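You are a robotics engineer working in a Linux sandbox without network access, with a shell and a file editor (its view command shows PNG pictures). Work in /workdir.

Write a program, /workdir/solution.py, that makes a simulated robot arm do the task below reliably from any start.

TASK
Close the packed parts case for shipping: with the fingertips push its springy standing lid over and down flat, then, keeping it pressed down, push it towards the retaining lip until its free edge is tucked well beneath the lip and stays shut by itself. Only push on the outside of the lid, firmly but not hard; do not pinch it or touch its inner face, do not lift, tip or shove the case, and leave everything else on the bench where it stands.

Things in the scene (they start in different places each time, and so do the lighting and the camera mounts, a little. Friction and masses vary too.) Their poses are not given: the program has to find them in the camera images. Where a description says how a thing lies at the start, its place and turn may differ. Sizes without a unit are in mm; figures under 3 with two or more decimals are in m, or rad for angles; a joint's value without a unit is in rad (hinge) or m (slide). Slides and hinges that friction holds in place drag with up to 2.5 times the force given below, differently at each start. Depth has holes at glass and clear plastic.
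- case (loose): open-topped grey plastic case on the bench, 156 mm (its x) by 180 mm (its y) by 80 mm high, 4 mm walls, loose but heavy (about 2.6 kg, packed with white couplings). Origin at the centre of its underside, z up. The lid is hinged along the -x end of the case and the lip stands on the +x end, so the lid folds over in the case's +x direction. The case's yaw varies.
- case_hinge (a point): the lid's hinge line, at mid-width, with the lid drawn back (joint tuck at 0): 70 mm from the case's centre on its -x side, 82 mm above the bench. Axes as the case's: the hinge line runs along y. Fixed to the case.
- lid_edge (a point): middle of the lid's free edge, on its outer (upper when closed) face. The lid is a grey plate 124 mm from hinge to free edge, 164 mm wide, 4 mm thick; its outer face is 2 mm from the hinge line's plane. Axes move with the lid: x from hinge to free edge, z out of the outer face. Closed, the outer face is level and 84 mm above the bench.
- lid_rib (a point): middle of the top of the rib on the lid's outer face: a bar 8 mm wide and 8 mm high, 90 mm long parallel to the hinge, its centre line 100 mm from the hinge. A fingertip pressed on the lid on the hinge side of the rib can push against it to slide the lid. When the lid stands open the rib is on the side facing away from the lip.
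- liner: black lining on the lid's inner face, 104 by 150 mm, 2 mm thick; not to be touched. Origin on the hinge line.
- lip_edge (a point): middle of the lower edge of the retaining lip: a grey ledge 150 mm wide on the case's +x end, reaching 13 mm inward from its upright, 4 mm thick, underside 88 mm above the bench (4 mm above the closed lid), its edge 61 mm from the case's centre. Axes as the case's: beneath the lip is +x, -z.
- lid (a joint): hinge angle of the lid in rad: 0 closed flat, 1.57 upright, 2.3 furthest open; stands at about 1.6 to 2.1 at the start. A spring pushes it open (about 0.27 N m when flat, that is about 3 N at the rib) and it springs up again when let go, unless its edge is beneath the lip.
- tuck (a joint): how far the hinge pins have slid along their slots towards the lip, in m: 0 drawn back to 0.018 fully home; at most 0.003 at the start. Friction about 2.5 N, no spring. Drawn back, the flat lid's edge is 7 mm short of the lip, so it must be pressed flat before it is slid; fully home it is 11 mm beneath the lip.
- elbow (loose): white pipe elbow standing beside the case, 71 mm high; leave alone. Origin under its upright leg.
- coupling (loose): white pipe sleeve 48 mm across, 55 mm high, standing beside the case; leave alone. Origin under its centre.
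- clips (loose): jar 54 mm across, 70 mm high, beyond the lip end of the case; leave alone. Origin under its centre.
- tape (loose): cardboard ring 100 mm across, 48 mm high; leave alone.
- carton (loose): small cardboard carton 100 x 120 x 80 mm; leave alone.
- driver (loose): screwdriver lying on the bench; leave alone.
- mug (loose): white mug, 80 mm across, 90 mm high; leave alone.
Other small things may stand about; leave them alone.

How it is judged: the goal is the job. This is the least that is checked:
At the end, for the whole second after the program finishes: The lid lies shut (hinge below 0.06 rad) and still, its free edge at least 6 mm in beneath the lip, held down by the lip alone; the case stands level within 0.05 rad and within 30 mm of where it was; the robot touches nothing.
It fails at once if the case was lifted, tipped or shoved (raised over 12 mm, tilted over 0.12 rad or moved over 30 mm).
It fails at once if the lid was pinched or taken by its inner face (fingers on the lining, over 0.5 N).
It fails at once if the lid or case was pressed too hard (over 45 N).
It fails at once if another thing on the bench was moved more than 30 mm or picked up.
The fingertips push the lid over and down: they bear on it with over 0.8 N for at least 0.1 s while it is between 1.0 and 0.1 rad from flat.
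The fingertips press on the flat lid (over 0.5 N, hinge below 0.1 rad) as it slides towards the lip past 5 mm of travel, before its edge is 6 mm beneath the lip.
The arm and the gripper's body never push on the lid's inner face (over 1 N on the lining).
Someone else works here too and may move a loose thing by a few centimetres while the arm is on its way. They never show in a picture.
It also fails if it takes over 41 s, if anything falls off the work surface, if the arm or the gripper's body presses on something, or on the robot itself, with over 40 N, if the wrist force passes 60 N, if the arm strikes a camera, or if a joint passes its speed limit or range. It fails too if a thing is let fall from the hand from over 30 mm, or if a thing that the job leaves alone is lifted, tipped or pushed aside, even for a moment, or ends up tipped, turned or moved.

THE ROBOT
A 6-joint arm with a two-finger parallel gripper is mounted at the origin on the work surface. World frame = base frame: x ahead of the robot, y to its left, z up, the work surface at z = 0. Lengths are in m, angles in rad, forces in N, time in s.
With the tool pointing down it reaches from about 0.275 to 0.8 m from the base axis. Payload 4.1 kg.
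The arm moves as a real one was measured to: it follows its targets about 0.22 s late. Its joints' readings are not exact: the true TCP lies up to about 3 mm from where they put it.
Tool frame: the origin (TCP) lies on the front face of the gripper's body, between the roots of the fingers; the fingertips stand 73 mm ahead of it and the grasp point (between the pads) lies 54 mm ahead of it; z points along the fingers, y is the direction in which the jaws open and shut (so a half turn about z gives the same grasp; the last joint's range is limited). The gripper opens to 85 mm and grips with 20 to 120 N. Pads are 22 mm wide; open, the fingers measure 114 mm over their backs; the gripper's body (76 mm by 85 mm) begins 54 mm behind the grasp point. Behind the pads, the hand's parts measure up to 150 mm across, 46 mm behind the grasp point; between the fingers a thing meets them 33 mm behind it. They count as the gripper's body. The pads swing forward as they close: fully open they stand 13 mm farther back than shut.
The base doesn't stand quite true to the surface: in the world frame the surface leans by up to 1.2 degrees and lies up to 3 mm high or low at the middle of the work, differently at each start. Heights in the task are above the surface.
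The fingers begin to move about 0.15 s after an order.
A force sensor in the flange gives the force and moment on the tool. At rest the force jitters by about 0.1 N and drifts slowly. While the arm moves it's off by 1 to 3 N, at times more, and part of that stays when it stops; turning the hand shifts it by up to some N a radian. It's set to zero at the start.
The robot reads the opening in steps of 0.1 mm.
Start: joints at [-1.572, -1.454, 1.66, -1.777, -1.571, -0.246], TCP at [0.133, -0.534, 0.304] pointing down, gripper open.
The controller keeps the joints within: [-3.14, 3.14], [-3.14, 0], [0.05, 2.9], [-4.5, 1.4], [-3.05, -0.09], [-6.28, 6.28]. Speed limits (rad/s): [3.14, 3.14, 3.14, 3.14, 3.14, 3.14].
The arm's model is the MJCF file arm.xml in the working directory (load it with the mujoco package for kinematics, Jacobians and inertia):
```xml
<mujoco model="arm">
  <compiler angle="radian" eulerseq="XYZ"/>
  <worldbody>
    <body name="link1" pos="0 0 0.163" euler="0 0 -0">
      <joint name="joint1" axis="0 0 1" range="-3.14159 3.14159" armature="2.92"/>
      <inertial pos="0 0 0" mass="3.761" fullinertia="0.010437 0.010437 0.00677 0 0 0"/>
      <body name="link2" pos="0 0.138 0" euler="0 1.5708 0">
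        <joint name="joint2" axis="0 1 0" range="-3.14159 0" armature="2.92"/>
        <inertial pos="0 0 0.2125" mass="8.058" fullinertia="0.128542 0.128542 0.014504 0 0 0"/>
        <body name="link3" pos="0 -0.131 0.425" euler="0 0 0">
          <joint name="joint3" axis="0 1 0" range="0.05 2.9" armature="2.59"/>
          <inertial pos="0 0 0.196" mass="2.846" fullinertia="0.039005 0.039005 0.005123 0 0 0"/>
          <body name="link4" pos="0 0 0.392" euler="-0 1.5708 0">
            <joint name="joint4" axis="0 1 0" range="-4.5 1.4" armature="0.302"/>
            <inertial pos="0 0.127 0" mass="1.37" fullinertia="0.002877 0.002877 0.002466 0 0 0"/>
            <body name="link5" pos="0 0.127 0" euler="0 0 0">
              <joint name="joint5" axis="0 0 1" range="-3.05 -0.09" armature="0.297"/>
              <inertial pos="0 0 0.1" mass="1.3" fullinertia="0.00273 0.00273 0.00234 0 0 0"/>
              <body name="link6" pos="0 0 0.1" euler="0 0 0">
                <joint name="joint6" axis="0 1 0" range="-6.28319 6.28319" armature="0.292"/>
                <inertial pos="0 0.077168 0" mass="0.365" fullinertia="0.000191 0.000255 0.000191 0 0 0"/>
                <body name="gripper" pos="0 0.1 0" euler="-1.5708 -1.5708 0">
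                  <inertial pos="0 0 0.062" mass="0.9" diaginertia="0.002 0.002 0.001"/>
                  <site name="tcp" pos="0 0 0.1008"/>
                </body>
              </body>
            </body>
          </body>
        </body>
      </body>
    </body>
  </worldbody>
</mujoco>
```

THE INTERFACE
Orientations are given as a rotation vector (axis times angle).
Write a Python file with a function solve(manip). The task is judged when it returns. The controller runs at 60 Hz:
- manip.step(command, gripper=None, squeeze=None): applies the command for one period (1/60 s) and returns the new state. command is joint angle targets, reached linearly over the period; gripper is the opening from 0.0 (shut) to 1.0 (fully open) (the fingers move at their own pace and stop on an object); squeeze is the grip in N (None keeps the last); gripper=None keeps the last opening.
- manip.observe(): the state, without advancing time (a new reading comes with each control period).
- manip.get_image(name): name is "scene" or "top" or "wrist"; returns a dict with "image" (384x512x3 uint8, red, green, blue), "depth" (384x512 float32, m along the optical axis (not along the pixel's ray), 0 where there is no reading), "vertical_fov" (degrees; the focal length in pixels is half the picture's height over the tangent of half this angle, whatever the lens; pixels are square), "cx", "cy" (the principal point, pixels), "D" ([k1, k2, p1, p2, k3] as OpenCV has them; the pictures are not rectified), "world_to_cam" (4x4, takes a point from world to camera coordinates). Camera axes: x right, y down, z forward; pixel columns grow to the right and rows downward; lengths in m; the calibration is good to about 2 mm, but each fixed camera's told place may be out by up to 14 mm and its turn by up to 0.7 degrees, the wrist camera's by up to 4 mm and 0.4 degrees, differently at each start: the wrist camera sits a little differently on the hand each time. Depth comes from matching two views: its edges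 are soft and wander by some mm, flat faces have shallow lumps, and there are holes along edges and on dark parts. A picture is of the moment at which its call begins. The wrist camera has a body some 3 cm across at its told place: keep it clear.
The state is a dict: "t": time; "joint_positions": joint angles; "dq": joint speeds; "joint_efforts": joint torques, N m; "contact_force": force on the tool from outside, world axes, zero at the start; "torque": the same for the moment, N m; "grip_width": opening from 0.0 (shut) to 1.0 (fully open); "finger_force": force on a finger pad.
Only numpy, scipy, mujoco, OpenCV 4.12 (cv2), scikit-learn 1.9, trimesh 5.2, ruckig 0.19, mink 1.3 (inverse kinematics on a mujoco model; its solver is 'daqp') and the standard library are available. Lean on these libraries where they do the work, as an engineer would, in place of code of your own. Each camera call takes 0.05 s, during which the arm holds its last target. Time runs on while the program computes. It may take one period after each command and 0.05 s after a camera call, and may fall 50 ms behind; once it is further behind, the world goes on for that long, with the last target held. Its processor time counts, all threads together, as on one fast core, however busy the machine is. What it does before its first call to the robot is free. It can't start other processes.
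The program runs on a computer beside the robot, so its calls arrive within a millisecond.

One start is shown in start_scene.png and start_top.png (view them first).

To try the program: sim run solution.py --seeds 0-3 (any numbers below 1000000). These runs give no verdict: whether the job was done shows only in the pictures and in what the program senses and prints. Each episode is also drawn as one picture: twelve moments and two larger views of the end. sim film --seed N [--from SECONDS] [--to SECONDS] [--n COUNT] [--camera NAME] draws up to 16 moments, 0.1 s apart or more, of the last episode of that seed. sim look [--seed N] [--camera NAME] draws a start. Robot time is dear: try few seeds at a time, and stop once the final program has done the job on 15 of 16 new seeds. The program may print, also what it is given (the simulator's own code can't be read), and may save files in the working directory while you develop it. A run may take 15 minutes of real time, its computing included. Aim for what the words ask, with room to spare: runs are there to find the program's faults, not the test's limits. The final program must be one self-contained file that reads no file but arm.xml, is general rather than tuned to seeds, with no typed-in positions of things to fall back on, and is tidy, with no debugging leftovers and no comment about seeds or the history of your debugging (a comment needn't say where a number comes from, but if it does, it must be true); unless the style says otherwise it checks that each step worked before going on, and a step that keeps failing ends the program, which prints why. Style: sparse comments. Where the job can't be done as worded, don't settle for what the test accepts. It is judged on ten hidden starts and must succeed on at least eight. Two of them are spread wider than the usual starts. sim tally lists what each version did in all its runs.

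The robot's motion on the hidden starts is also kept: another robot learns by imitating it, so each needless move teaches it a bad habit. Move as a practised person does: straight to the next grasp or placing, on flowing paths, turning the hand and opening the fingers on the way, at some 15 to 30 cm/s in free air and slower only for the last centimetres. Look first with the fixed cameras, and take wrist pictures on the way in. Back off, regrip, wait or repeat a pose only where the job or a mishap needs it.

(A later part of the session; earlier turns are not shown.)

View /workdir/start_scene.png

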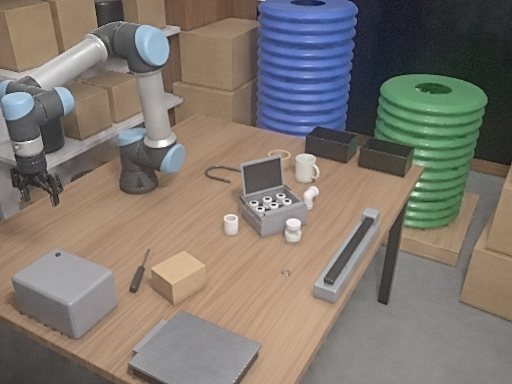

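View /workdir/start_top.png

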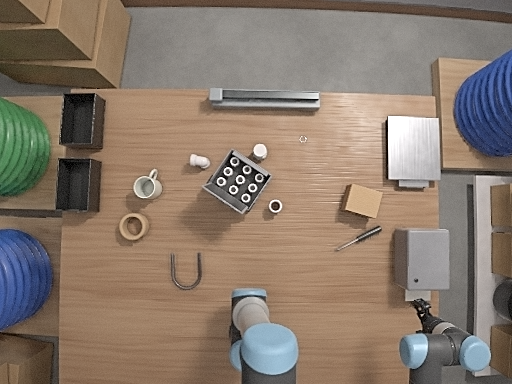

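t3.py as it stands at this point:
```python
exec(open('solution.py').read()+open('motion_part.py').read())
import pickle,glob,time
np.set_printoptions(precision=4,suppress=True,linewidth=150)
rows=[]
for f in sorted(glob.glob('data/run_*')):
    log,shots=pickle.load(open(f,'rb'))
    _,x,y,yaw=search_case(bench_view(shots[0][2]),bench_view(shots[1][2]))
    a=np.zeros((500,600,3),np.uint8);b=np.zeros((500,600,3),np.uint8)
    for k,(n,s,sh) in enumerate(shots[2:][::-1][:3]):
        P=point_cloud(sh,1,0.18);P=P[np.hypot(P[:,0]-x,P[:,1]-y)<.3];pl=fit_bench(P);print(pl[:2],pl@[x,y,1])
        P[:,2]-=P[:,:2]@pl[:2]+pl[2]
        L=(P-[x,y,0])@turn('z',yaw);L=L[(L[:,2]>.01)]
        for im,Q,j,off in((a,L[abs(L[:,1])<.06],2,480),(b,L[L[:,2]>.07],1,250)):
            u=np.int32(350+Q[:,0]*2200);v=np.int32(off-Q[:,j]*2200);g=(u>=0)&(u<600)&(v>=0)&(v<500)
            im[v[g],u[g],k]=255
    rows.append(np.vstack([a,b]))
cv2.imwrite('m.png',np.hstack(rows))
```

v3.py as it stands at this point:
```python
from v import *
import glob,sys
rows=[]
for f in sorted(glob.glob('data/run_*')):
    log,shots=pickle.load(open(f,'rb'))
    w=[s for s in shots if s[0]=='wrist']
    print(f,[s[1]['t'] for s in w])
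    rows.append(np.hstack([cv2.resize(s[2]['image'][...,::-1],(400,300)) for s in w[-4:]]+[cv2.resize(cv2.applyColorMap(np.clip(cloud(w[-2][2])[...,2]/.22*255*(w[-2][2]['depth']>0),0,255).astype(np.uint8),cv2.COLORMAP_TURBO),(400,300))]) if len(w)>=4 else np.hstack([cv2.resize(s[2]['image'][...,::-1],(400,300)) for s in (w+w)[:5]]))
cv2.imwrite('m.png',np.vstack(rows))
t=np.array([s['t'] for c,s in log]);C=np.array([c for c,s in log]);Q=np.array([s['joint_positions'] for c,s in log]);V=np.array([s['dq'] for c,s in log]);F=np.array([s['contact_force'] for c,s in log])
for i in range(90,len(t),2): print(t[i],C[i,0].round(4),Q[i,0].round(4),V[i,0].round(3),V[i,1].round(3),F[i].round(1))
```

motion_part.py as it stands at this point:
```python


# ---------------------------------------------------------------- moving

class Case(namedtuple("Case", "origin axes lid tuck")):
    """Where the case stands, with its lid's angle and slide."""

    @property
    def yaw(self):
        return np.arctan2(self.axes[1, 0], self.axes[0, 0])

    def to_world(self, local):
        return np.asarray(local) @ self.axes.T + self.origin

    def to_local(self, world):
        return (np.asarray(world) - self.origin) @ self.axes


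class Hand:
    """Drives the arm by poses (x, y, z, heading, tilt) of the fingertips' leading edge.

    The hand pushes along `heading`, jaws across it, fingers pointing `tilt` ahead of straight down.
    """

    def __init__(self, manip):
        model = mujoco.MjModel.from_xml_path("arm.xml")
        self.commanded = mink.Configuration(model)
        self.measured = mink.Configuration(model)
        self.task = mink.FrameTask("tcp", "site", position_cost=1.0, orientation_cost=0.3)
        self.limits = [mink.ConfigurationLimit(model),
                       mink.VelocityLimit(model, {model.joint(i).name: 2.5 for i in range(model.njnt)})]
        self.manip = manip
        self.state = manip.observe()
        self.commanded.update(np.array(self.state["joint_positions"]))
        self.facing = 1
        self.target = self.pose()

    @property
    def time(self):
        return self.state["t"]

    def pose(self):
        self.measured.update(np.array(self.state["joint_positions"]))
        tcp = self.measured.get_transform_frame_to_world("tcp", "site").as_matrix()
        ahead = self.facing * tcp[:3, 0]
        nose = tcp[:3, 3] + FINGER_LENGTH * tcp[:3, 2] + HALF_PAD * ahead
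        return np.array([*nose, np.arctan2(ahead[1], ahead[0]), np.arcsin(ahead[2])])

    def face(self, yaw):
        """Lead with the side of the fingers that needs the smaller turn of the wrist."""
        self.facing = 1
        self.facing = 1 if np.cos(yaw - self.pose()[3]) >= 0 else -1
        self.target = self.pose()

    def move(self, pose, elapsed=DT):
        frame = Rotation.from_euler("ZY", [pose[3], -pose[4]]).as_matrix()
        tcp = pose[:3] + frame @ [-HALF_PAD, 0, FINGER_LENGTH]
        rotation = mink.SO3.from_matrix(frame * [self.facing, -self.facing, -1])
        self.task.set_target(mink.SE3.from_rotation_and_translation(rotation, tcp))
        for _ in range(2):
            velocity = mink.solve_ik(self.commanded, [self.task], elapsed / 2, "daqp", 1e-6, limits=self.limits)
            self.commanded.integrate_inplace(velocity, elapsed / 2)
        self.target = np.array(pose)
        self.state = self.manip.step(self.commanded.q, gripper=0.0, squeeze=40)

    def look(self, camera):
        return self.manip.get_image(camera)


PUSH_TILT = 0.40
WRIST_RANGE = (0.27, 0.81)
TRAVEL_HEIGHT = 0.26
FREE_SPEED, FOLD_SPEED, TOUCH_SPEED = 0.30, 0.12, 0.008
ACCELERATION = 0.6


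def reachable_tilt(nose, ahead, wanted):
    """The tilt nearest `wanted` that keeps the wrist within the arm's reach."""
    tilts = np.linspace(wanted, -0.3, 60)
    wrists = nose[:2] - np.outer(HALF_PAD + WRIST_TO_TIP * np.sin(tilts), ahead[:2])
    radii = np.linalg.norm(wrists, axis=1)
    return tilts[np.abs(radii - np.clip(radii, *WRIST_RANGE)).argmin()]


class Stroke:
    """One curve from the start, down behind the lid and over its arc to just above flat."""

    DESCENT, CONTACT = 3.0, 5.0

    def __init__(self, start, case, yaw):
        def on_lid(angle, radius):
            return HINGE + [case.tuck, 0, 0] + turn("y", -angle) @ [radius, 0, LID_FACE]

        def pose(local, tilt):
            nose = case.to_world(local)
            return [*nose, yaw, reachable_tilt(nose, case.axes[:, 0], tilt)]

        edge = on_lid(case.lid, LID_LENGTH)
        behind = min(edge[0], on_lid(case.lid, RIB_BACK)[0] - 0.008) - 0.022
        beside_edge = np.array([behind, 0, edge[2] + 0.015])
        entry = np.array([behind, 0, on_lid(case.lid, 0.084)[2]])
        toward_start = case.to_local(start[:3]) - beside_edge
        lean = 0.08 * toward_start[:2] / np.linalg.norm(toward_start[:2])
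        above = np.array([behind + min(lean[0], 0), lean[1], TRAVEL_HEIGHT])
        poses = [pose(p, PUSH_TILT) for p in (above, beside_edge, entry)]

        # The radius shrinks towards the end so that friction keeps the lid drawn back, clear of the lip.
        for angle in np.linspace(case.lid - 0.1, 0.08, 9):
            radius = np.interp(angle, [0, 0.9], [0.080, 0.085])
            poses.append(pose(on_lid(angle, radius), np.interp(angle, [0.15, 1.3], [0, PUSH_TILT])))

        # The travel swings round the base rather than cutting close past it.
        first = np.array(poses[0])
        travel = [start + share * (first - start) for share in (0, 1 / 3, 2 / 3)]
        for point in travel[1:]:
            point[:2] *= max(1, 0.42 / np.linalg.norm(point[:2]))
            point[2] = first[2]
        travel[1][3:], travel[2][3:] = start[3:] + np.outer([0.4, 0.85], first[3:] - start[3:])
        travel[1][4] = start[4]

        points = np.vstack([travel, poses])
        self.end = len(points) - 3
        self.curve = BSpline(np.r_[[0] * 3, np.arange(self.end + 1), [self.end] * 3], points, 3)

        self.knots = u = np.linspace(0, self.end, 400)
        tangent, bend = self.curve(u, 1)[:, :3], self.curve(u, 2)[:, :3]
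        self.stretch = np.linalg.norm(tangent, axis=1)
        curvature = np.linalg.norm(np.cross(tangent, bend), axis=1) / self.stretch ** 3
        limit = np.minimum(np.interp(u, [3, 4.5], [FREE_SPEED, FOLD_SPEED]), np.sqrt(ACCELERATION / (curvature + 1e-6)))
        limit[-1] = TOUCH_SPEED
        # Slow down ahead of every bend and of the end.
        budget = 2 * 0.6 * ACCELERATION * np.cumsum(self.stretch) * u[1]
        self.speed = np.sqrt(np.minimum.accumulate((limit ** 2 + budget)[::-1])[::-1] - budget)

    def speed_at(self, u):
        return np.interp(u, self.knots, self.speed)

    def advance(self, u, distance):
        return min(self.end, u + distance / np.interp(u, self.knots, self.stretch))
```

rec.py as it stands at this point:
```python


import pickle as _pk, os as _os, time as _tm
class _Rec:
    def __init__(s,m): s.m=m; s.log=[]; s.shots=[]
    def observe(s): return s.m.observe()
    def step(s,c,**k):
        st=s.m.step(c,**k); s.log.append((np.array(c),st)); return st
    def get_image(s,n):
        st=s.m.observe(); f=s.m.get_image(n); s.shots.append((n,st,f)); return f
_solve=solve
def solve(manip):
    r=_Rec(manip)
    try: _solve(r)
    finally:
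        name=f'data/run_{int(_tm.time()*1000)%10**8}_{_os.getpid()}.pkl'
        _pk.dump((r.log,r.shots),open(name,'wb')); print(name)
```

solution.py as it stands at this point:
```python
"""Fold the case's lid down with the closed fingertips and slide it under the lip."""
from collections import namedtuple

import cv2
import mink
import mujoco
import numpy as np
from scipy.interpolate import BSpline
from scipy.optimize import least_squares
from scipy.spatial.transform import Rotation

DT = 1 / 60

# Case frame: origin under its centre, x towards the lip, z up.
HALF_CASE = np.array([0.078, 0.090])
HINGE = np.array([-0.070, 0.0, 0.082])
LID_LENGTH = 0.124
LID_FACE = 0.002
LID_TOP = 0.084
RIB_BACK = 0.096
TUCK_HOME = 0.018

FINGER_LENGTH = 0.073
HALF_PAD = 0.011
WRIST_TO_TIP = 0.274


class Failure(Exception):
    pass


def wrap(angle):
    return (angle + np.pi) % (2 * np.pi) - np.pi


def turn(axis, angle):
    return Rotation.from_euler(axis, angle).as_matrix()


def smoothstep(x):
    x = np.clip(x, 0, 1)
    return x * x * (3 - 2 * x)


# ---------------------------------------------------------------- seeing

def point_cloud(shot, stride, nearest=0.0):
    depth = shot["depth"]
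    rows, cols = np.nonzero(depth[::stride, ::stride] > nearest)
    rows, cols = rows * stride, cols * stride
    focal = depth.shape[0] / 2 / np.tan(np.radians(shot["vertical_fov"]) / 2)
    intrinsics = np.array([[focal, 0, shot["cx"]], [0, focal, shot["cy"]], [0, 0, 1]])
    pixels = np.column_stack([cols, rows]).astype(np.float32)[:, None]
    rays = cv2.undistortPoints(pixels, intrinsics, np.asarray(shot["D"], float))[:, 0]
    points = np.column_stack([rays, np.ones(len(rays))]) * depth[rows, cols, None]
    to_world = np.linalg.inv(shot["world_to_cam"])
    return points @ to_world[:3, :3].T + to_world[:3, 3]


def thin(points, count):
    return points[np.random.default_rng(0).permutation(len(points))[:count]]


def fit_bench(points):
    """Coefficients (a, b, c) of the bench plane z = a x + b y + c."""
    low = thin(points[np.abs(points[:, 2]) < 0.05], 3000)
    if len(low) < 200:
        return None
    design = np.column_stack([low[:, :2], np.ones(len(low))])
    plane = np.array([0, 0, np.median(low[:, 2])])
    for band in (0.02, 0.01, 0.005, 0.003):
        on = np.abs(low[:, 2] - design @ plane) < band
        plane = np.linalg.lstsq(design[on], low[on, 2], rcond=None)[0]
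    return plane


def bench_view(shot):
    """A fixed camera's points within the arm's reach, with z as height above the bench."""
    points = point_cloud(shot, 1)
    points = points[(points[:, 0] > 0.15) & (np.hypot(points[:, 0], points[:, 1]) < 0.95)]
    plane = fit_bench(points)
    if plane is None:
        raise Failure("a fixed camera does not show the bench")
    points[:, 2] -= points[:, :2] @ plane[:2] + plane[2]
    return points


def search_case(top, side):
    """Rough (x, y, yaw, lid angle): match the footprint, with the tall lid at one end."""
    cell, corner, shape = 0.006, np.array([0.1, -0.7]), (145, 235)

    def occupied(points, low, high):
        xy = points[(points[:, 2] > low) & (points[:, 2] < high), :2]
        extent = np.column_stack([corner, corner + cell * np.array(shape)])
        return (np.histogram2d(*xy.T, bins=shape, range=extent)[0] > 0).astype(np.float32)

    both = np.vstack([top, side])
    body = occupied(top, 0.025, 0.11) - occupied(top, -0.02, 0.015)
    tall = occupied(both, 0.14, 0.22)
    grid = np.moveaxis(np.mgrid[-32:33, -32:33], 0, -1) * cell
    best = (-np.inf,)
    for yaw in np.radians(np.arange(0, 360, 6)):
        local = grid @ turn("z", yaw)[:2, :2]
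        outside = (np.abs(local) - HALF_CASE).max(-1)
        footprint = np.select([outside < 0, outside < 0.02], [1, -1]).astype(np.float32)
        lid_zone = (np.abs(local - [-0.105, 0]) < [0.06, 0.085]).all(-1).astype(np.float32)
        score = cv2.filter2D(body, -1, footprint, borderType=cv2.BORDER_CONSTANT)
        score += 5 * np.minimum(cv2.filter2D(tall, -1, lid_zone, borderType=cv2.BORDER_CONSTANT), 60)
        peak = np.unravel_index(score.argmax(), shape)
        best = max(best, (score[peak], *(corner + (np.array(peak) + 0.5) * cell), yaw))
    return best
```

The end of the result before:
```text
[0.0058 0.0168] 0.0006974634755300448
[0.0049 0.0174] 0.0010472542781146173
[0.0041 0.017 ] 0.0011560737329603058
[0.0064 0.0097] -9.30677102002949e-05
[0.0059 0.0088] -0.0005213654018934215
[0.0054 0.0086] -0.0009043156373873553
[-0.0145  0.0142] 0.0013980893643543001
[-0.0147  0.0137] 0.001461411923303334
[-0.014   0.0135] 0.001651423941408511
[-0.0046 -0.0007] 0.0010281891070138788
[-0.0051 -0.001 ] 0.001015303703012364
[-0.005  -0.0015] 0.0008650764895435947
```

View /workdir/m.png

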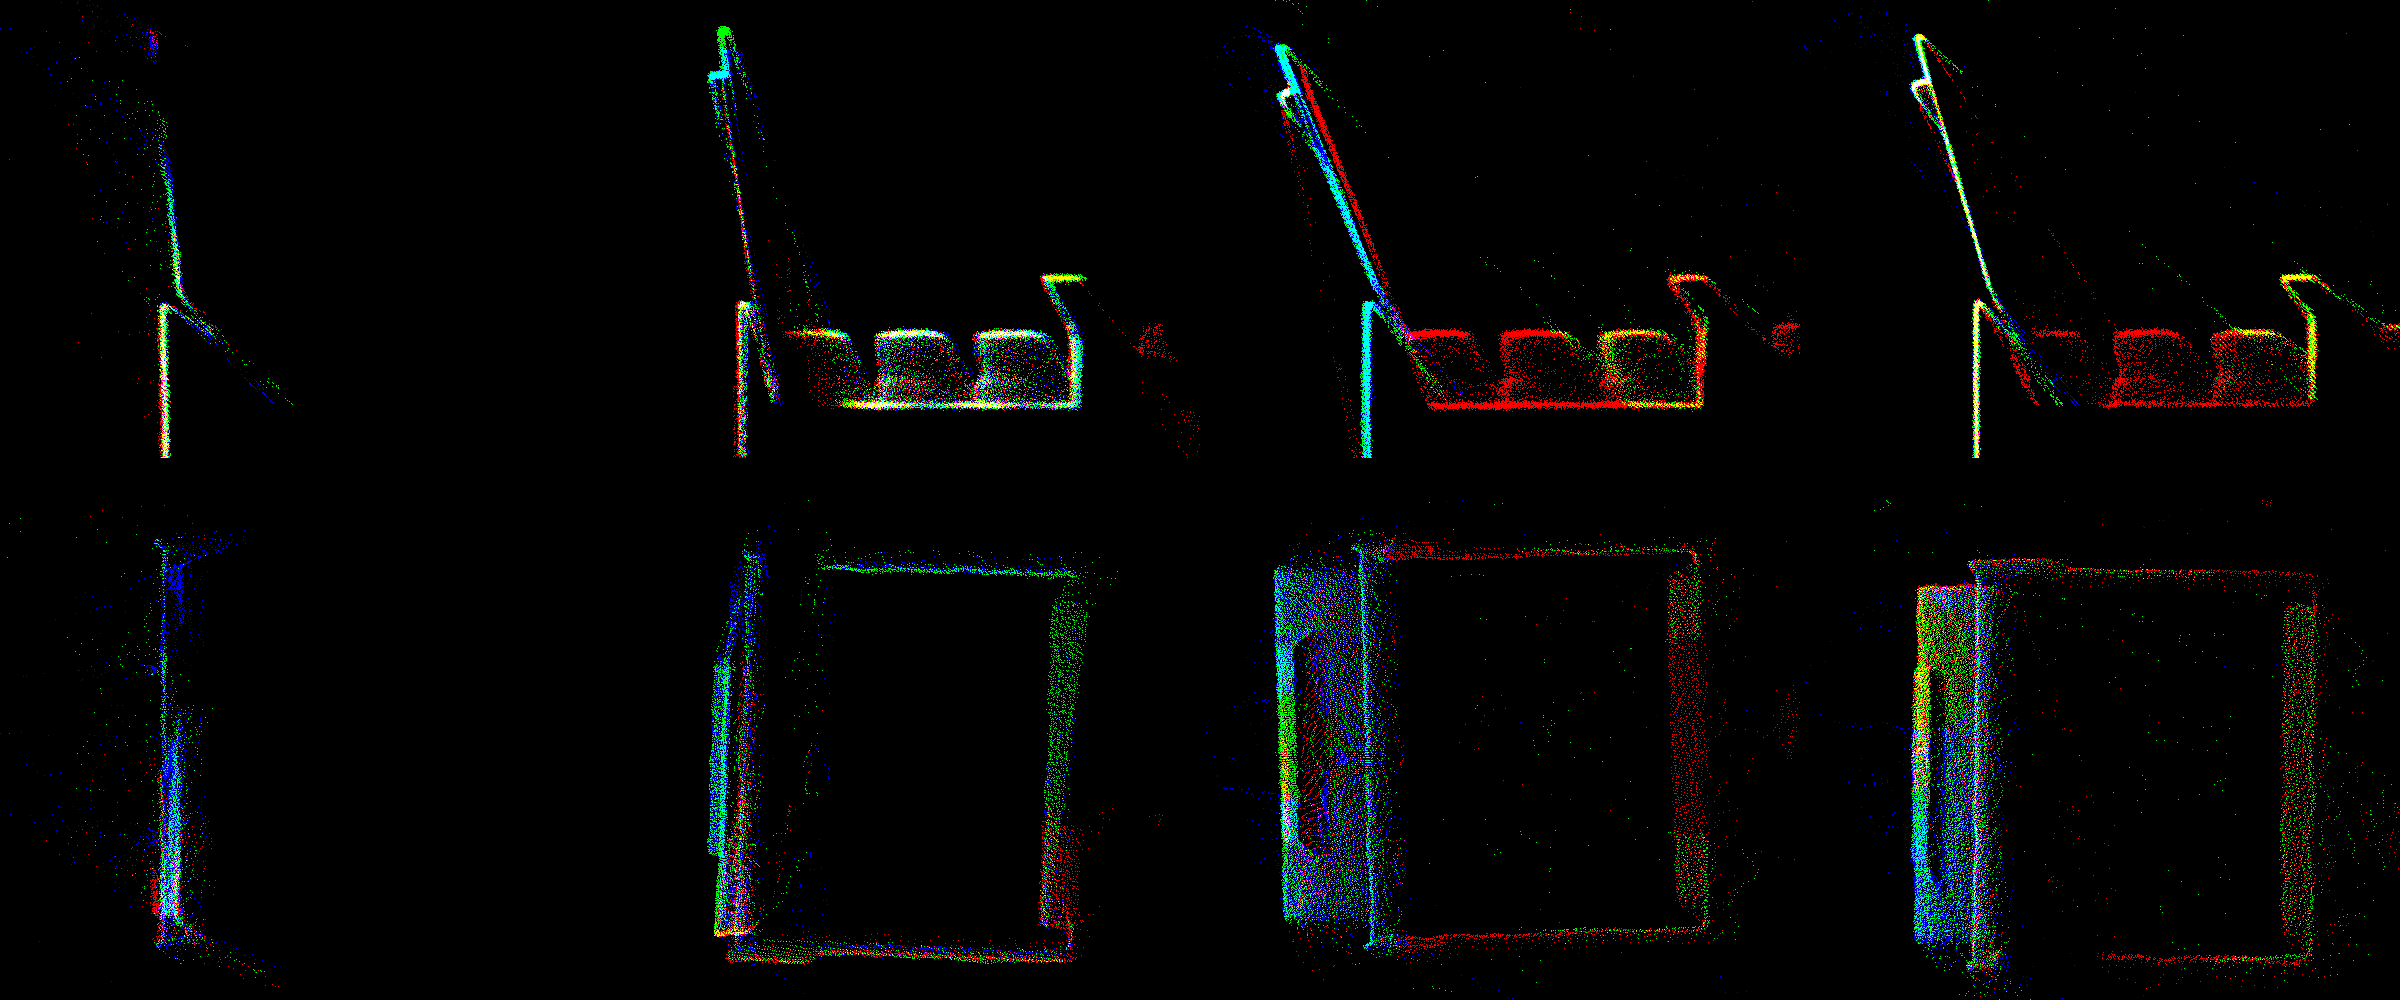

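```bash
cd /workdir; cat > fit_part.py <<'E'


def faces_of(*boxes):
    """Low corners, high corners and normals of the faces of boxes (x0, x1, y0, y1, z0, z1) in mm."""
    faces = []
    for box in np.reshape(boxes, (-1, 3, 2)) / 1000:
        for axis, end in np.ndindex(3, 2):
            face = box.copy()
            face[axis] = box[axis, end]
            faces.append([*face.T, np.eye(3)[axis] * (2 * end - 1)])
    return np.array(faces)


BODY_FACES = faces_of((-78, -74, -90, 90, 0, 80), (74, 78, -90, 90, 0, 80),
                      (-78, 78, -90, -86, 0, 80), (-78, 78, 86, 90, 0, 80),
                      (61, 78, -75, 75, 88, 92),
                      (-60, 60, -70, 70, 67, 67), (-74, 74, -86, 86, 34, 34))
LID_FACES = faces_of((0, 124, -82, 82, -2, 2), (96, 104, -45, 45, 2, 10), (10, 114, -75, 75, -4, -2))


def distance_to(faces, points, eye):
    """Each point's distance from the nearest of the faces that are turned towards the eye."""
    low, high, normal = faces.transpose(1, 0, 2)
    seen = ((eye - low) * normal).sum(1) > 0
    squared = sum((p - np.clip(p, lo[:, None], hi[:, None])) ** 2
                  for p, lo, hi in zip(points.T, low[seen].T, high[seen].T))
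    return np.sqrt(squared.min(0))


def misfit(points, eye, params):
    """Distances of points from the body and from the lid for params (x, y, yaw, lid angle, tuck)."""
    x, y, yaw, lid, tuck = params
    local = (np.vstack([points, eye]) - [x, y, 0]) @ turn("z", yaw)
    on_lid = (local - HINGE - [tuck, 0, 0]) @ turn("y", -lid)
    return distance_to(BODY_FACES, local[:-1], local[-1]), distance_to(LID_FACES, on_lid[:-1], on_lid[-1])


def refit_case(shot, prior):
    """The case fitted to a wrist picture, starting from `prior`; None if the picture doesn't bear it out."""
    points = point_cloud(shot, 3, nearest=0.175)
    points = points[np.linalg.norm(points[:, :2] - prior.origin[:2], axis=1) < 0.35]
    plane = fit_bench(points)
    if plane is None:
        return None
    level = Rotation.from_rotvec([plane[1], -plane[0], 0]).as_matrix()
    base = Case(np.array([*prior.origin[:2], plane @ [*prior.origin[:2], 1]]), level @ turn("z", prior.yaw), 0, 0)
    eye = base.to_local(np.linalg.inv(shot["world_to_cam"])[:3, 3])
    points = base.to_local(points)
    points = points[(np.abs(points - [-0.025, 0, 0.12]) < [0.17, 0.16, 0.105]).all(1)]
    if len(points) < 300:
        return None

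    params = np.array([0, 0, 0, prior.lid, prior.tuck])
    units = np.array([1, 1, 10, 10, 1])
    for scale, count, tuck_weight in ((0.02, 200, 30), (0.006, 250, 30), (0.0015, 600, 0.5)):
        sample = thin(points, count)

        def residuals(p):
            distance = np.minimum(*misfit(sample, eye, p))
            return np.r_[distance * scale / np.hypot(distance, scale), tuck_weight * (p[4] - prior.tuck)]

        params = least_squares(residuals, params, x_scale=units, method="lm", ftol=3e-3, max_nfev=50).x

    body, lid = (d < 0.003 for d in misfit(thin(points, 1500), eye, params))
    x, y, yaw, angle, tuck = params
    return Case(base.to_world([x, y, 0]), base.axes @ turn("z", yaw), angle, tuck), body.mean(), lid.mean(), len(points)
E
cat > t4.py <<'E'
exec(open('solution.py').read()+open('motion_part.py').read()+open('fit_part.py').read())
import pickle,glob,time
np.set_printoptions(precision=4,suppress=True,linewidth=150)
rng=np.random.default_rng(1)
for f in sorted(glob.glob('data/run_*')):
    log,shots=pickle.load(open(f,'rb'))
    _,x,y,yaw=search_case(bench_view(shots[0][2]),bench_view(shots[1][2]))
    print(f,x,y,yaw)
    for n,s,sh in shots[2:]:
        t=time.process_time();r=refit_case(sh,Case(np.array([x,y,0]),turn('z',yaw),1.85,0.0015));t=time.process_time()-t
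        if r is None: print(None);continue
        c=r[0];ok=0;bad=[]
        for k in range(20):
            a=rng.uniform(0,7);q=refit_case(sh,Case(c.origin+.055*np.array([np.cos(a),np.sin(a),0]),turn('z',c.yaw+rng.uniform(-.25,.25)),1.85,.0015))
            if q and np.linalg.norm(q[0].origin-c.origin)<.005: ok+=1
            elif q: bad.append([round(np.linalg.norm(q[0].origin-c.origin),3),round(q[1],2),round(q[2],2)])
        print('  ',c.origin,np.array([c.yaw,c.lid,c.tuck,*r[1:]]),round(t,3),ok,np.array(bad[:4]).tolist())
E
export OMP_NUM_THREADS=1 OPENBLAS_NUM_THREADS=1; python t4.py
```

```text
data/run_15284831_5098.pkl 0.673 0.08900000000000008 1.4660765716752369
   [0.7325 0.0766 0.0011] [  1.4678   1.6565   0.0023   0.5398   0.1783 415.    ] 0.05 5 [[0.073, 0.22, 0.08], [0.069, 0.21, 0.07], [0.028, 0.16, 0.03], [0.069, 0.22, 0.07]]
   [0.7033 0.0803 0.0009] [  1.4643   1.7314   0.0016   0.477    0.2586 696.    ] 0.027 7 [[0.1, 0.15, 0.07], [0.243, 0.16, 0.0], [0.092, 0.21, 0.0], [0.168, 0.4, 0.0]]
   [0.6703 0.0838 0.0007] [   1.4669    1.7407    0.0033    0.4075    0.2907 1352.    ] 0.031 14 [[0.045, 0.28, 0.23], [0.078, 0.11, 0.05], [0.063, 0.26, 0.23], [0.088, 0.12, 0.04]]
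data/run_15285278_5100.pkl 0.523 -0.04899999999999993 6.178465552059927
   [ 0.5053 -0.05   -0.0011] [  -0.1352    1.7017    0.0012    0.6213    0.0767 1792.    ] 0.039 13 [[0.043, 0.49, 0.07], [0.045, 0.48, 0.07], [0.045, 0.48, 0.07], [0.052, 0.37, 0.05]]
   [ 0.5064 -0.051  -0.0007] [  -0.1395    1.7019    0.0011    0.604     0.1233 2748.    ] 0.027 19 [[0.042, 0.41, 0.02]]
   [ 0.507  -0.0505 -0.0002] [  -0.1377    1.7432    0.0013    0.6087    0.1227 2862.    ] 0.03 19 [[0.051, 0.43, 0.01]]
data/run_15286030_5102.pkl 0.493 -0.1509999999999999 3.8746309394274117
   [ 0.4984 -0.1464  0.0018] [  -2.3784    1.9732    0.0022    0.606     0.164  4037.    ] 0.023 15 [[0.037, 0.42, 0.16], [0.032, 0.41, 0.06], [0.036, 0.41, 0.01], [0.031, 0.41, 0.06]]
   [ 0.4981 -0.1481  0.0016] [  -2.382     1.965     0.001     0.5873    0.124  2690.    ] 0.03 16 [[0.026, 0.43, 0.02], [0.028, 0.36, 0.09], [0.037, 0.39, 0.1], [0.023, 0.32, 0.03]]
   [ 0.4983 -0.1488  0.0013] [  -2.3813    1.9566    0.0008    0.402     0.398  2027.    ] 0.025 19 [[0.034, 0.13, 0.02]]
   [ 0.4986 -0.1494  0.0013] [  -2.3792    1.9556    0.0006    0.3007    0.4987 1955.    ] 0.042 18 [[0.054, 0.08, 0.03], [0.054, 0.08, 0.01]]
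data/run_15287270_5099.pkl 0.547 0.16700000000000004 2.9321531433504737
   [0.5493 0.1751 0.0007] [   2.9241    1.8646    0.0017    0.62      0.0267 1924.    ] 0.038 11 [[0.04, 0.39, 0.03], [0.035, 0.3, 0.02], [0.022, 0.46, 0.06], [0.04, 0.38, 0.03]]
   [0.5495 0.1749 0.0009] [   2.9277    1.8507    0.0017    0.5213    0.1847 2276.    ] 0.032 18 [[0.03, 0.37, 0.17], [0.014, 0.4, 0.18]]
   [0.5493 0.174  0.0009] [   2.9225    1.8522    0.002     0.37      0.436  2183.    ] 0.029 19 [[0.007, 0.34, 0.09]]
   [0.5496 0.175  0.001 ] [   2.9236    1.8551    0.0022    0.3167    0.506  1745.    ] 0.027 19 [[0.044, 0.1, 0.01]]
```

```bash
cd /workdir; python - <<'E'
s=open('fit_part.py').read()
i=s.index("    params = np.array([0, 0, 0, prior.lid");
s=s[:i]+'''    params = start = np.array([0, 0, 0, prior.lid, prior.tuck])
    tall = points[points[:, 2] > 0.11]
    stages = [(thin(tall, 120), 0.03, 30)] if len(tall) > 40 else []
    stages += [(np.vstack([thin(points, 200), thin(tall, 80)]), 0.008, 30),
               (np.vstack([thin(points, 550), thin(tall, 100)]), 0.0015, 0.5)]
    for sample, scale, tuck_weight in stages:
        def residuals(p):
            distance = np.minimum(*misfit(sample, eye, p))
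            return np.r_[distance * scale / np.hypot(distance, scale),
                         (p - start) * [0.03, 0.03, 0.01, 0.01, tuck_weight]]

        params = least_squares(residuals, params, x_scale=[1, 1, 10, 10, 1], method="lm", ftol=3e-3, max_nfev=50).x

    x, y, yaw, angle, tuck = params
    sample = thin(points, 1500)
    body, lid = misfit(sample, eye, params)
    near = (np.minimum(body, lid) < 0.02) | (sample[:, 2] > 0.11)
    return Case(base.to_world([x, y, 0]), base.axes @ turn("z", yaw), angle, tuck), np.mean(np.minimum(body,lid)[near]<.003), np.mean(lid[sample[:,2]>.11]<.004), np.mean(body<.003)*len(points),np.mean(lid<.003)*len(points)
'''
open('fit_part.py','w').write(s)
E
export OMP_NUM_THREADS=1 OPENBLAS_NUM_THREADS=1; python t4.py 2>&1 | grep -v -i warn
```

```text
data/run_15284831_5098.pkl 0.673 0.08900000000000008 1.4660765716752369
   [0.736  0.0763 0.0012] [  1.4692   1.6581   0.0025   0.7241   0.7708 222.      74.    ] 0.082 10 [[0.014, 0.33, 0.81], [0.013, 0.73, 0.77], [0.03, 0.35, 0.81], [0.008, 0.34, 0.81]]
   [0.6881 0.0819 0.0009] [  1.4635   1.7256   0.0014   0.848    0.8922 339.     180.    ] 0.041 0 [[0.015, 0.82, 0.87], [0.011, 0.9, 0.86], [0.015, 0.81, 0.92], [0.022, 0.83, 0.86]]
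   [0.6714 0.0837 0.0007] [  1.4668   1.739    0.003    0.8832   0.8925 552.     393.    ] 0.04 20 []
data/run_15285278_5100.pkl 0.523 -0.04899999999999993 6.178465552059927
   [ 0.5054 -0.0499 -0.0011] [  -0.1372    1.7028    0.0013    0.748     0.9691 1108.6507  139.776 ] 0.039 8 [[0.043, 0.59, 0.96], [0.043, 0.59, 0.96], [0.022, 0.6, 0.98], [0.021, 0.6, 0.97]]
   [ 0.5064 -0.0509 -0.0007] [  -0.1413    1.7017    0.0011    0.8097    0.9574 1657.96    337.088 ] 0.044 20 []
   [ 0.507  -0.0505 -0.0002] [  -0.1367    1.7036    0.0014    0.821     0.9209 1742.004   393.048 ] 0.043 20 []
data/run_15286030_5102.pkl 0.493 -0.1509999999999999 3.8746309394274117
   [ 0.4986 -0.1461  0.0018] [  -2.3824    1.9566    0.0013    0.8826    0.9674 2432.9653  662.068 ] 0.036 5 [[0.04, 0.71, 0.98], [0.041, 0.72, 0.96], [0.04, 0.71, 0.96], [0.02, 0.71, 0.97]]
   [ 0.498  -0.1481  0.0016] [  -2.3819    1.963     0.0009    0.8183    0.898  1579.9267  333.56  ] 0.032 20 []
   [ 0.4983 -0.1487  0.0013] [ -2.3811   1.9574   0.0009   0.8708   0.9676 814.854  806.746 ] 0.03 20 []
   [ 0.4986 -0.1494  0.0013] [ -2.3792   1.9548   0.0005   0.9258   0.9537 587.8033 974.8933] 0.042 20 []
data/run_15287270_5099.pkl 0.547 0.16700000000000004 2.9321531433504737
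   [0.5493 0.1752 0.0007] [   2.9247    1.858     0.0014    0.7414    0.9    1191.5973   51.3067] 0.031 12 [[0.04, 0.5, 0.9], [0.042, 0.49, 1.0], [0.04, 0.5, 0.87], [0.043, 0.46, 1.0]]
   [0.5494 0.1746 0.0009] [   2.9284    1.8496    0.0017    0.7905    0.9711 1188.072   420.3013] 0.031 20 []
   [0.5493 0.174  0.0009] [  2.9224   1.8522   0.0019   0.8942   0.9649 807.71   951.788 ] 0.036 20 []
   [0.5496 0.175  0.001 ] [  2.9244   1.8555   0.0022   0.932    0.9465 552.5833 882.97  ] 0.023 20 []
```

```bash
cd /workdir; cat > solution.py <<'E'
"""Fold the case's lid down with the closed fingertips and slide it under the lip."""
from collections import namedtuple

import cv2
import mink
import mujoco
import numpy as np
from scipy.interpolate import BSpline
from scipy.optimize import least_squares
from scipy.spatial.transform import Rotation

DT = 1 / 60
CAMERA_TIME = 0.05

# Case frame: origin under its centre, x towards the lip, z up.
HALF_CASE = np.array([0.078, 0.090])
HINGE = np.array([-0.070, 0.0, 0.082])
LID_LENGTH = 0.124
LID_FACE = 0.002
LID_TOP = 0.084
RIB_BACK, RIB_CENTRE = 0.096, 0.100
TUCK_HOME, TUCK_ENOUGH = 0.018, 0.015
USUAL_LID, USUAL_TUCK = 1.85, 0.0015

FINGER_LENGTH = 0.073
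HALF_PAD = 0.011
WRIST_TO_TIP = 0.274
WRIST_RANGE = (0.27, 0.81)

PUSH_TILT = 0.40
TRAVEL_HEIGHT = 0.26
FREE_SPEED, FOLD_SPEED, TOUCH_SPEED = 0.30, 0.12, 0.006
ACCELERATION = 0.6


class Failure(Exception):
    pass


class Case(namedtuple("Case", "origin axes lid tuck")):
    """Where the case stands, with its lid's angle and slide."""

    @property
    def yaw(self):
        return np.arctan2(self.axes[1, 0], self.axes[0, 0])

    def to_world(self, local):
        return np.asarray(local) @ self.axes.T + self.origin

    def to_local(self, world):
        return (np.asarray(world) - self.origin) @ self.axes


def nearest_turn(angle, reference):
    return reference + (angle - reference + np.pi) % (2 * np.pi) - np.pi


def turn(axis, angle):
    return Rotation.from_rotvec(angle * np.eye(3)["xyz".index(axis)]).as_matrix()


def ease(x):
    x = np.clip(x, 0, 1)
    return x * x * (3 - 2 * x)


# ---------------------------------------------------------------- seeing

def point_cloud(shot, stride, nearest=0.0):
    depth = shot["depth"]
    rows, cols = np.nonzero(depth[::stride, ::stride] > nearest)
    rows, cols = rows * stride, cols * stride
    focal = depth.shape[0] / 2 / np.tan(np.radians(shot["vertical_fov"]) / 2)
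    intrinsics = np.array([[focal, 0, shot["cx"]], [0, focal, shot["cy"]], [0, 0, 1]])
    pixels = np.column_stack([cols, rows]).astype(np.float32)[:, None]
    rays = cv2.undistortPoints(pixels, intrinsics, np.asarray(shot["D"], float))[:, 0]
    points = np.column_stack([rays, np.ones(len(rays))]) * depth[rows, cols, None]
    to_world = np.linalg.inv(shot["world_to_cam"])
    return points @ to_world[:3, :3].T + to_world[:3, 3]


def thin(points, count):
    return points[np.random.default_rng(0).permutation(len(points))[:count]]


def fit_bench(points):
    """Coefficients (a, b, c) of the bench plane z = a x + b y + c, or None if too little of it shows."""
    low = thin(points[np.abs(points[:, 2]) < 0.05], 3000)
    if len(low) < 200:
        return None
    design = np.column_stack([low[:, :2], np.ones(len(low))])
    plane = np.array([0, 0, np.median(low[:, 2])])
    for band in (0.02, 0.01, 0.005, 0.003):
        on = np.abs(low[:, 2] - design @ plane) < band
        plane = np.linalg.lstsq(design[on], low[on, 2], rcond=None)[0]
    return plane


def bench_view(shot):
    """A fixed camera's points within the arm's reach, with z as height above the bench."""
    points = point_cloud(shot, 1)
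    points = points[(points[:, 0] > 0.15) & (np.hypot(points[:, 0], points[:, 1]) < 0.95)]
    plane = fit_bench(points)
    if plane is None:
        raise Failure("a fixed camera does not show the bench")
    points[:, 2] -= points[:, :2] @ plane[:2] + plane[2]
    return points


def search_case(top, side):
    """The case, roughly: the best match of its footprint with something tall at the hinge end."""
    cell, corner, shape = 0.006, np.array([0.15, -0.66]), (135, 220)

    def occupied(points, low, high):
        xy = points[(points[:, 2] > low) & (points[:, 2] < high), :2]
        extent = np.column_stack([corner, corner + cell * np.array(shape)])
        return (np.histogram2d(*xy.T, bins=shape, range=extent)[0] > 0).astype(np.float32)

    def match(image, template):
        return cv2.filter2D(image, -1, template.astype(np.float32), borderType=cv2.BORDER_CONSTANT)

    body = occupied(top, 0.022, 0.11) - occupied(top, -0.02, 0.015)
    tall = occupied(np.vstack([top, side]), 0.14, 0.22)
    grid = np.moveaxis(np.mgrid[-32:33, -32:33], 0, -1) * cell
    candidates = []
    for yaw in np.radians(np.arange(0, 360, 6)):
        local = grid @ turn("z", yaw)[:2, :2]
        outside = (np.abs(local) - HALF_CASE).max(-1)
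        lid_zone = (np.abs(local - [-0.105, 0]) < [0.06, 0.085]).all(-1)
        score = match(body, np.select([outside < 0, outside < 0.02], [1, -1]))
        score += 5 * np.minimum(match(tall, lid_zone), 60)
        peak = np.unravel_index(score.argmax(), shape)
        candidates.append((score[peak], *(corner + (np.array(peak) + 0.5) * cell), yaw))
    score, x, y, yaw = max(candidates)
    if score < 0.75 * 4 * HALF_CASE.prod() / cell ** 2:
        raise Failure("the fixed cameras show no open case")
    return Case(np.array([x, y, 0]), turn("z", yaw), USUAL_LID, USUAL_TUCK)


def faces_of(*boxes):
    """Low corners, high corners and normals of the faces of boxes (x0, x1, y0, y1, z0, z1) in mm."""
    faces = []
    for box in np.reshape(boxes, (-1, 3, 2)) / 1000:
        for axis, end in np.ndindex(3, 2):
            face = box.copy()
            face[axis] = box[axis, end]
            faces.append([*face.T, np.eye(3)[axis] * (2 * end - 1)])
    return np.array(faces)


BODY_FACES = faces_of((-78, -74, -90, 90, 0, 80), (74, 78, -90, 90, 0, 80),     # end walls
                      (-78, 78, -90, -86, 0, 80), (-78, 78, 86, 90, 0, 80),     # side walls
                      (61, 78, -75, 75, 88, 92),                                # lip
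                      (-60, 60, -70, 70, 67, 67), (-74, 74, -86, 86, 34, 34))   # contents
LID_FACES = faces_of((0, 124, -82, 82, -2, 2), (96, 104, -45, 45, 2, 10),       # plate, rib
                     (10, 114, -75, 75, -4, -2))                                # lining


def distance_to(faces, points, eye):
    """Each point's distance from the nearest of the faces that are turned towards the eye."""
    low, high, normal = faces.transpose(1, 0, 2)
    seen = ((eye - low) * normal).sum(1) > 0
    squared = sum((p - np.clip(p, lo[:, None], hi[:, None])) ** 2
                  for p, lo, hi in zip(points.T, low[seen].T, high[seen].T))
    return np.sqrt(squared.min(0))


def misfit(points, eye, params):
    """Distances of points from the body and from the lid for params (x, y, yaw, lid angle, tuck)."""
    x, y, yaw, lid, tuck = params
    local = (np.vstack([points, eye]) - [x, y, 0]) @ turn("z", yaw)
    on_lid = (local - HINGE - [tuck, 0, 0]) @ turn("y", -lid)
    return distance_to(BODY_FACES, local[:-1], local[-1]), distance_to(LID_FACES, on_lid[:-1], on_lid[-1])


def wrist_cloud(shot, stride):
    return point_cloud(shot, stride, nearest=0.175)     # anything nearer is the hand


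def refit_case(shot, prior):
    """The case fitted to a wrist picture, starting from `prior`; None if the picture doesn't bear it out."""
    points = wrist_cloud(shot, 3)
    points = points[np.linalg.norm(points[:, :2] - prior.origin[:2], axis=1) < 0.35]
    plane = fit_bench(points)
    if plane is None:
        return None
    level = Rotation.from_rotvec([plane[1], -plane[0], 0]).as_matrix()
    base = prior._replace(origin=np.r_[prior.origin[:2], plane @ [*prior.origin[:2], 1]],
                          axes=level @ turn("z", prior.yaw))
    eye = base.to_local(np.linalg.inv(shot["world_to_cam"])[:3, 3])
    points = base.to_local(points)
    points = points[(np.abs(points - [-0.025, 0, 0.12]) < [0.17, 0.16, 0.105]).all(1)]
    if len(points) < 500:
        return None

    # A standing lid is the only tall thing, so fitting it first pulls in from far off.
    tall = points[points[:, 2] > 0.11]
    stages = [(thin(tall, 120), 0.03, 30)] if len(tall) > 40 else []
    stages += [(np.vstack([thin(points, 200), thin(tall, 80)]), 0.008, 30),
               (np.vstack([thin(points, 500), thin(tall, 100)]), 0.0015, 0.5)]
    params = start = np.array([0, 0, 0, prior.lid, prior.tuck])

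    def residuals(p, sample, scale, tuck_weight):
        distance = np.minimum(*misfit(sample, eye, p))
        return np.r_[distance * scale / np.hypot(distance, scale),
                     (p - start) * [0.03, 0.03, 0.01, 0.01, tuck_weight]]

    for stage in stages:
        params = least_squares(residuals, params, args=stage, x_scale=[1, 1, 10, 10, 1],
                               method="lm", ftol=3e-3, max_nfev=50).x

    x, y, yaw, angle, tuck = params
    case = Case(base.to_world([x, y, 0]), base.axes @ turn("z", yaw), angle, np.clip(tuck, 0, TUCK_HOME))
    sample = thin(points, 1200)
    body, lid = misfit(sample, eye, params)
    distance = np.minimum(body, lid)
    agreement = np.mean(distance[(distance < 0.02) | (sample[:, 2] > 0.11)] < 0.003)
    across = case.to_local(base.to_world(sample[lid < 0.003]))[:, 1]
    print('fit',case.origin.round(4),np.round([case.yaw,angle,tuck,agreement,len(across),np.ptp(across) if len(across) else 0],4))
    whole_lid_seen = len(across) > 40 and np.ptp(across) > 0.14
    return case if agreement > 0.65 and whole_lid_seen else None


def measure_tuck(shot, case):
    """How far the shut lid has slid, from where its rib lies; None if no rib shows."""
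    local = case.to_local(wrist_cloud(shot, 2))
    rib = local[(np.abs(local - [0.038, 0, 0.096]) < [0.019, 0.042, 0.005]).all(1)]
    return np.median(rib[:, 0]) - HINGE[0] - RIB_CENTRE if len(rib) > 30 else None


# ---------------------------------------------------------------- moving

class Hand:
    """Drives the arm by poses (x, y, z, heading, tilt) of the shut fingertips' leading edge.

    The hand pushes along `heading`, jaws across it, fingers pointing `tilt` ahead of straight down.
    """

    def __init__(self, manip):
        model = mujoco.MjModel.from_xml_path("arm.xml")
        self.commanded = mink.Configuration(model)
        self.measured = mink.Configuration(model)
        self.task = mink.FrameTask("tcp", "site", position_cost=1.0, orientation_cost=0.3)
        self.limits = [mink.ConfigurationLimit(model),
                       mink.VelocityLimit(model, {model.joint(i).name: 2.5 for i in range(model.njnt)})]
        self.manip = manip
        self.state = manip.observe()
        self.forces = [self.state["contact_force"]]
        self.commanded.update(np.array(self.state["joint_positions"]))
        self.facing = 1
        self.target = self.pose()

    @property
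    def time(self):
        return self.state["t"]

    def pose(self):
        self.measured.update(np.array(self.state["joint_positions"]))
        tcp = self.measured.get_transform_frame_to_world("tcp", "site").as_matrix()
        ahead = self.facing * tcp[:3, 0]
        nose = tcp[:3, 3] + FINGER_LENGTH * tcp[:3, 2] + HALF_PAD * ahead
        return np.array([*nose, np.arctan2(ahead[1], ahead[0]), np.arcsin(ahead[2])])

    def force(self, span=4, ago=0):
        """The median force over `span` periods, ending `ago` periods back."""
        return np.median(self.forces[-span - ago:len(self.forces) - ago], axis=0)

    def choose_side(self, case):
        """Lead with the camera's side of the hand unless that takes much turning; returns the heading."""
        swing = np.arctan2(case.origin[1], case.origin[0]) - np.arctan2(self.target[1], self.target[0])
        if np.cos(case.yaw - self.target[3] - swing) < -0.6:
            self.facing = -1
            self.target = self.pose()
        return nearest_turn(case.yaw, self.target[3] + swing)

    def move(self, pose, elapsed=DT):
        frame = Rotation.from_euler("ZY", [pose[3], -pose[4]]).as_matrix()
        tcp = pose[:3] + frame @ [-HALF_PAD, 0, FINGER_LENGTH]
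        rotation = mink.SO3.from_matrix(frame * [self.facing, -self.facing, -1])
        self.task.set_target(mink.SE3.from_rotation_and_translation(rotation, tcp))
        for _ in range(2):
            velocity = mink.solve_ik(self.commanded, [self.task], elapsed / 2, "daqp", 1e-6, limits=self.limits)
            self.commanded.integrate_inplace(velocity, elapsed / 2)
        self.target = np.array(pose)
        self.state = self.manip.step(self.commanded.q, gripper=0.0, squeeze=40)
        self.forces.append(self.state["contact_force"])

    def shift(self, offset):
        self.move(self.target + np.r_[offset, 0, 0])

    def glide(self, position, speed):
        start, offset = self.target, np.r_[position - self.target[:3], 0, 0]
        steps = int(max(0.4, 1.5 * np.linalg.norm(offset) / speed) / DT)
        for step in range(1, steps + 1):
            self.move(start + ease(step / steps) * offset)

    def hold(self, seconds):
        for _ in range(round(seconds / DT)):
            self.move(self.target)

    def look(self, camera):
        return self.manip.get_image(camera)

    def catch_up(self):
        self.state = self.manip.observe()


def reachable_tilt(nose, ahead, wanted):
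    """The tilt nearest `wanted` that keeps the wrist within the arm's reach."""
    tilts = np.linspace(wanted, -0.3, 60)
    wrists = nose[:2] - np.outer(HALF_PAD + WRIST_TO_TIP * np.sin(tilts), ahead[:2])
    radii = np.linalg.norm(wrists, axis=1)
    return tilts[np.abs(radii - np.clip(radii, *WRIST_RANGE)).argmin()]


class Stroke:
    """One curve from the start, down behind the lid and over its arc to just above flat."""

    # Values of the curve's parameter: the last place clear above the lid, and the last before touching it.
    ABOVE, BEHIND = 2.5, 3.8

    def __init__(self, start, case, heading):
        heading = nearest_turn(case.yaw, heading)

        def on_lid(angle, radius):
            return HINGE + [case.tuck, 0, 0] + turn("y", -angle) @ [radius, 0, LID_FACE]

        def pose(local, tilt):
            nose = case.to_world(local)
            return [*nose, heading, reachable_tilt(nose, case.axes[:, 0], tilt)]

        edge = on_lid(case.lid, LID_LENGTH)
        behind = min(edge[0], on_lid(case.lid, RIB_BACK)[0] - 0.008) - 0.022
        beside_edge = np.array([behind, 0, edge[2] + 0.015])
        entry = np.array([behind, 0, on_lid(case.lid, 0.084)[2]])
        toward_start = (case.to_local(start[:3]) - beside_edge)[:2]
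        lean = 0.08 * toward_start / np.linalg.norm(toward_start)
        above = np.array([behind + min(lean[0], 0), lean[1], TRAVEL_HEIGHT])
        poses = [pose(p, PUSH_TILT) for p in (above, beside_edge, entry)]

        # The radius shrinks towards the end so that friction keeps the lid drawn back, clear of the lip.
        for angle in np.linspace(case.lid - 0.1, 0.08, 9):
            radius = np.interp(angle, [0, 0.9], [0.078, 0.085])
            poses.append(pose(on_lid(angle, radius), np.interp(angle, [0.15, 1.3], [0, PUSH_TILT])))

        # The travel swings round the base rather than cutting close past it.
        first = np.array(poses[0])
        shares = [[0] * 5, [0.33, 0.33, 1, 0.4, 0.1], [0.67, 0.67, 1, 0.85, 0.9]]
        travel = start + shares * (first - start)
        for point in travel[1:]:
            point[:2] *= max(1, 0.42 / np.linalg.norm(point[:2]))

        points = np.vstack([travel, poses])
        self.end = len(points) - 3
        self.curve = BSpline(np.r_[[0] * 3, np.arange(self.end + 1), [self.end] * 3], points, 3)

        self.samples = u = np.linspace(0, self.end, 400)
        tangent, bend = self.curve(u, 1)[:, :3], self.curve(u, 2)[:, :3]
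        self.stretch = np.linalg.norm(tangent, axis=1)
        curvature = np.linalg.norm(np.cross(tangent, bend), axis=1) / self.stretch ** 3
        limit = np.minimum(np.interp(u, [3, 4.5], [FREE_SPEED, FOLD_SPEED]),
                           np.sqrt(ACCELERATION / (curvature + 1e-6)))
        limit[-1] = TOUCH_SPEED
        # Slow down ahead of every bend and of the end.
        self.length = np.cumsum(self.stretch) * u[1]
        budget = 1.2 * ACCELERATION * self.length
        self.speed = np.sqrt(np.minimum.accumulate((limit ** 2 + budget)[::-1])[::-1] - budget)

    def speed_at(self, u):
        return np.interp(u, self.samples, self.speed)

    def distance(self, u, later):
        return np.diff(np.interp([u, later], self.samples, self.length))[0]

    def advance(self, u, distance):
        return min(self.end, u + distance / np.interp(u, self.samples, self.stretch))


# ---------------------------------------------------------------- the job

def fold(hand, case, heading):
    """Travel to the lid and fold it nearly flat, steering by wrist pictures on the way in."""
    start = hand.target
    stroke = Stroke(start, case, heading)
    hand.catch_up()
    clock, next_picture = hand.time, 0
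    u = speed = 0
    confirmed, corrections = False, []
    while u < stroke.end:
        near = np.linalg.norm(hand.pose()[:2] - case.to_world(HINGE)[:2]) < 0.24
        picture_due = near and u < stroke.BEHIND and hand.time > next_picture
        # Aim at the middle of the time for which the camera call will hold this target.
        now = hand.time + DT + picture_due * CAMERA_TIME / 2
        elapsed, clock = now - clock, now

        pending = sum((offset * (1 - ease((now - since) / span)) for offset, since, span in corrections), np.zeros(5))
        limit = stroke.speed_at(u)
        if not confirmed or np.linalg.norm(pending[:3]) > 0.015:
            limit = min(limit, np.sqrt(2 * ACCELERATION * max(0, stroke.distance(u, stroke.ABOVE))))
        speed = np.clip(limit, speed - 2 * ACCELERATION * elapsed, speed + ACCELERATION * elapsed)
        u = stroke.advance(u, speed * elapsed)
        hand.move(stroke.curve(u) + pending, elapsed)

        if picture_due:
            print('pic',hand.time,round(u,2),round(speed,3))
            next_picture = hand.time + 0.3
            seen = refit_case(hand.look("wrist"), case)
            if seen is not None:
                case, confirmed, old = seen, True, stroke
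                stroke = Stroke(start, case, heading)
                offset = old.curve(u) - stroke.curve(u)
                corrections.append((offset, clock, 0.35 + 5 * np.linalg.norm(offset[:3])))
            hand.catch_up()
    return case


def press(hand, case):
    up = case.axes[:, 2]
    while True:
        hand.shift(-up * TOUCH_SPEED * DT)
        height = case.to_local(hand.pose()[:3])[2] - LID_TOP
        if height < 0.008 and (hand.force(3) - hand.force(15, 12)) @ up > 4:
            break
        if height < -0.01:
            raise Failure("no lid")
    print('contact',hand.time,height)
    hand.move(np.r_[hand.pose()[:3] - 0.0002*up, hand.target[3:]])
    hand.hold(0.6)


def slide(hand, case):
    ahead = case.axes[:, 0]
    rest = hand.force(10)
    while True:
        hand.shift(ahead * 0.012 * DT)
        x = case.to_local(hand.pose()[:3])[0]
        if (hand.force(3) - rest) @ ahead > 14 or x > 0.048:
            break
    print('home',hand.time,x)


def solve(manip):
    hand = Hand(manip)
    try:
        case = search_case(bench_view(hand.look("top")), bench_view(hand.look("scene")))
        print(case.origin,case.yaw)
        heading = hand.choose_side(case)
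        case = fold(hand, case, heading)
        manip.note=case
        press(hand, case)
        slide(hand, case)
        hand.glide(case.to_world([0.030, 0, LID_TOP + 0.08]), 0.2)
        hand.hold(0.2)
        shot = hand.look("wrist")
        seen = refit_case(shot, case._replace(lid=0.03, tuck=TUCK_HOME))
        print(measure_tuck(shot, case), seen and measure_tuck(shot, seen))
    except Failure as failure:
        print("Stopped:", failure)
E
sed -i 's/_pk.dump((r.log,r.shots)/_pk.dump((r.log,r.shots,getattr(r,"note",None) and tuple(r.note))/' rec.py
mkdir -p old; mv data/run_* old/; cat solution.py rec.py > dev.py; sim run dev.py --seeds 2,8
```

```text
seed 2: ran (11.92 s, 0.15 s of it while the program computed)
  peaks (forces smoothed over 0.04 s; joint_speed as a share of its limit): {'wrist_N': 13.57, 'joint_speed': 0.23}
  printed:
    [ 0.525 -0.045  0.   ] -0.10471975511965974
    pic 1.95 1.7 0.3
    fit [ 0.5059 -0.0512 -0.0013] [-1.3850e-01  1.7004e+00  1.4000e-03  7.6750e-01  1.1600e+02  1.0560e-01]
    pic 2.2833 2.32 0.169
    fit [ 0.5065 -0.0511 -0.0009] [-1.416e-01  1.700e+00  1.300e-03  8.216e-01  1.440e+02  1.561e-01]
    pic 2.6167 3.21 0.18
    fit [ 0.507  -0.0503 -0.0007] [-1.3920e-01  1.7055e+00  2.2000e-03  8.4290e-01  1.5800e+02  1.5530e-01]
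    contact 5.8 -0.00035111290471361023
    home 9.75 0.04817716541338591
    fit [ 5.077e-01 -5.010e-02  1.000e-04] [-1.382e-01  3.440e-02  1.800e-02  9.737e-01  7.150e+02  1.650e-01]
    0.01847211755532363 0.017847370524981504
    data/run_15591158_8968.pkl
seed 8: ran (13.27 s, 0.13 s of it while the program computed)
  peaks (forces smoothed over 0.04 s; joint_speed as a share of its limit): {'wrist_N': 10.05, 'joint_speed': 0.31}
  printed:
    [0.549 0.165 0.   ] 2.9321531433504737
    pic 2.7333 1.6 0.3
    fit [0.5494 0.175  0.0009] [2.9204e+00 1.8480e+00 1.4000e-03 7.6330e-01 6.9000e+01 7.7000e-02]
    pic 3.05 2.08 0.268
    fit [0.5495 0.1749 0.001 ] [2.9246e+00 1.8515e+00 1.5000e-03 8.1940e-01 2.9900e+02 1.6650e-01]
    pic 3.3667 2.83 0.205
    fit [0.5494 0.1744 0.001 ] [2.9239e+00 1.8517e+00 1.7000e-03 9.0550e-01 5.3700e+02 1.6330e-01]
    pic 3.6833 3.84 0.13
    fit [0.5496 0.1738 0.0011] [2.9254e+00 1.8542e+00 2.1000e-03 9.3600e-01 7.0300e+02 1.6510e-01]
    contact 7.0167 -0.0017978770174388453
    home 11.0833 0.048200096410963386
    fit [0.5415 0.1764 0.0006] [2.9251e+00 4.0600e-02 1.6500e-02 9.3360e-01 7.2700e+02 1.6520e-01]
    0.023695622263480112 0.01615813914344763
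    data/run_15594660_8969.pkl
seed 2 drawn, picture: /workdir/pics/film_10_2.png
seed 8 drawn, picture: /workdir/pics/film_10_8.png
2 run
```

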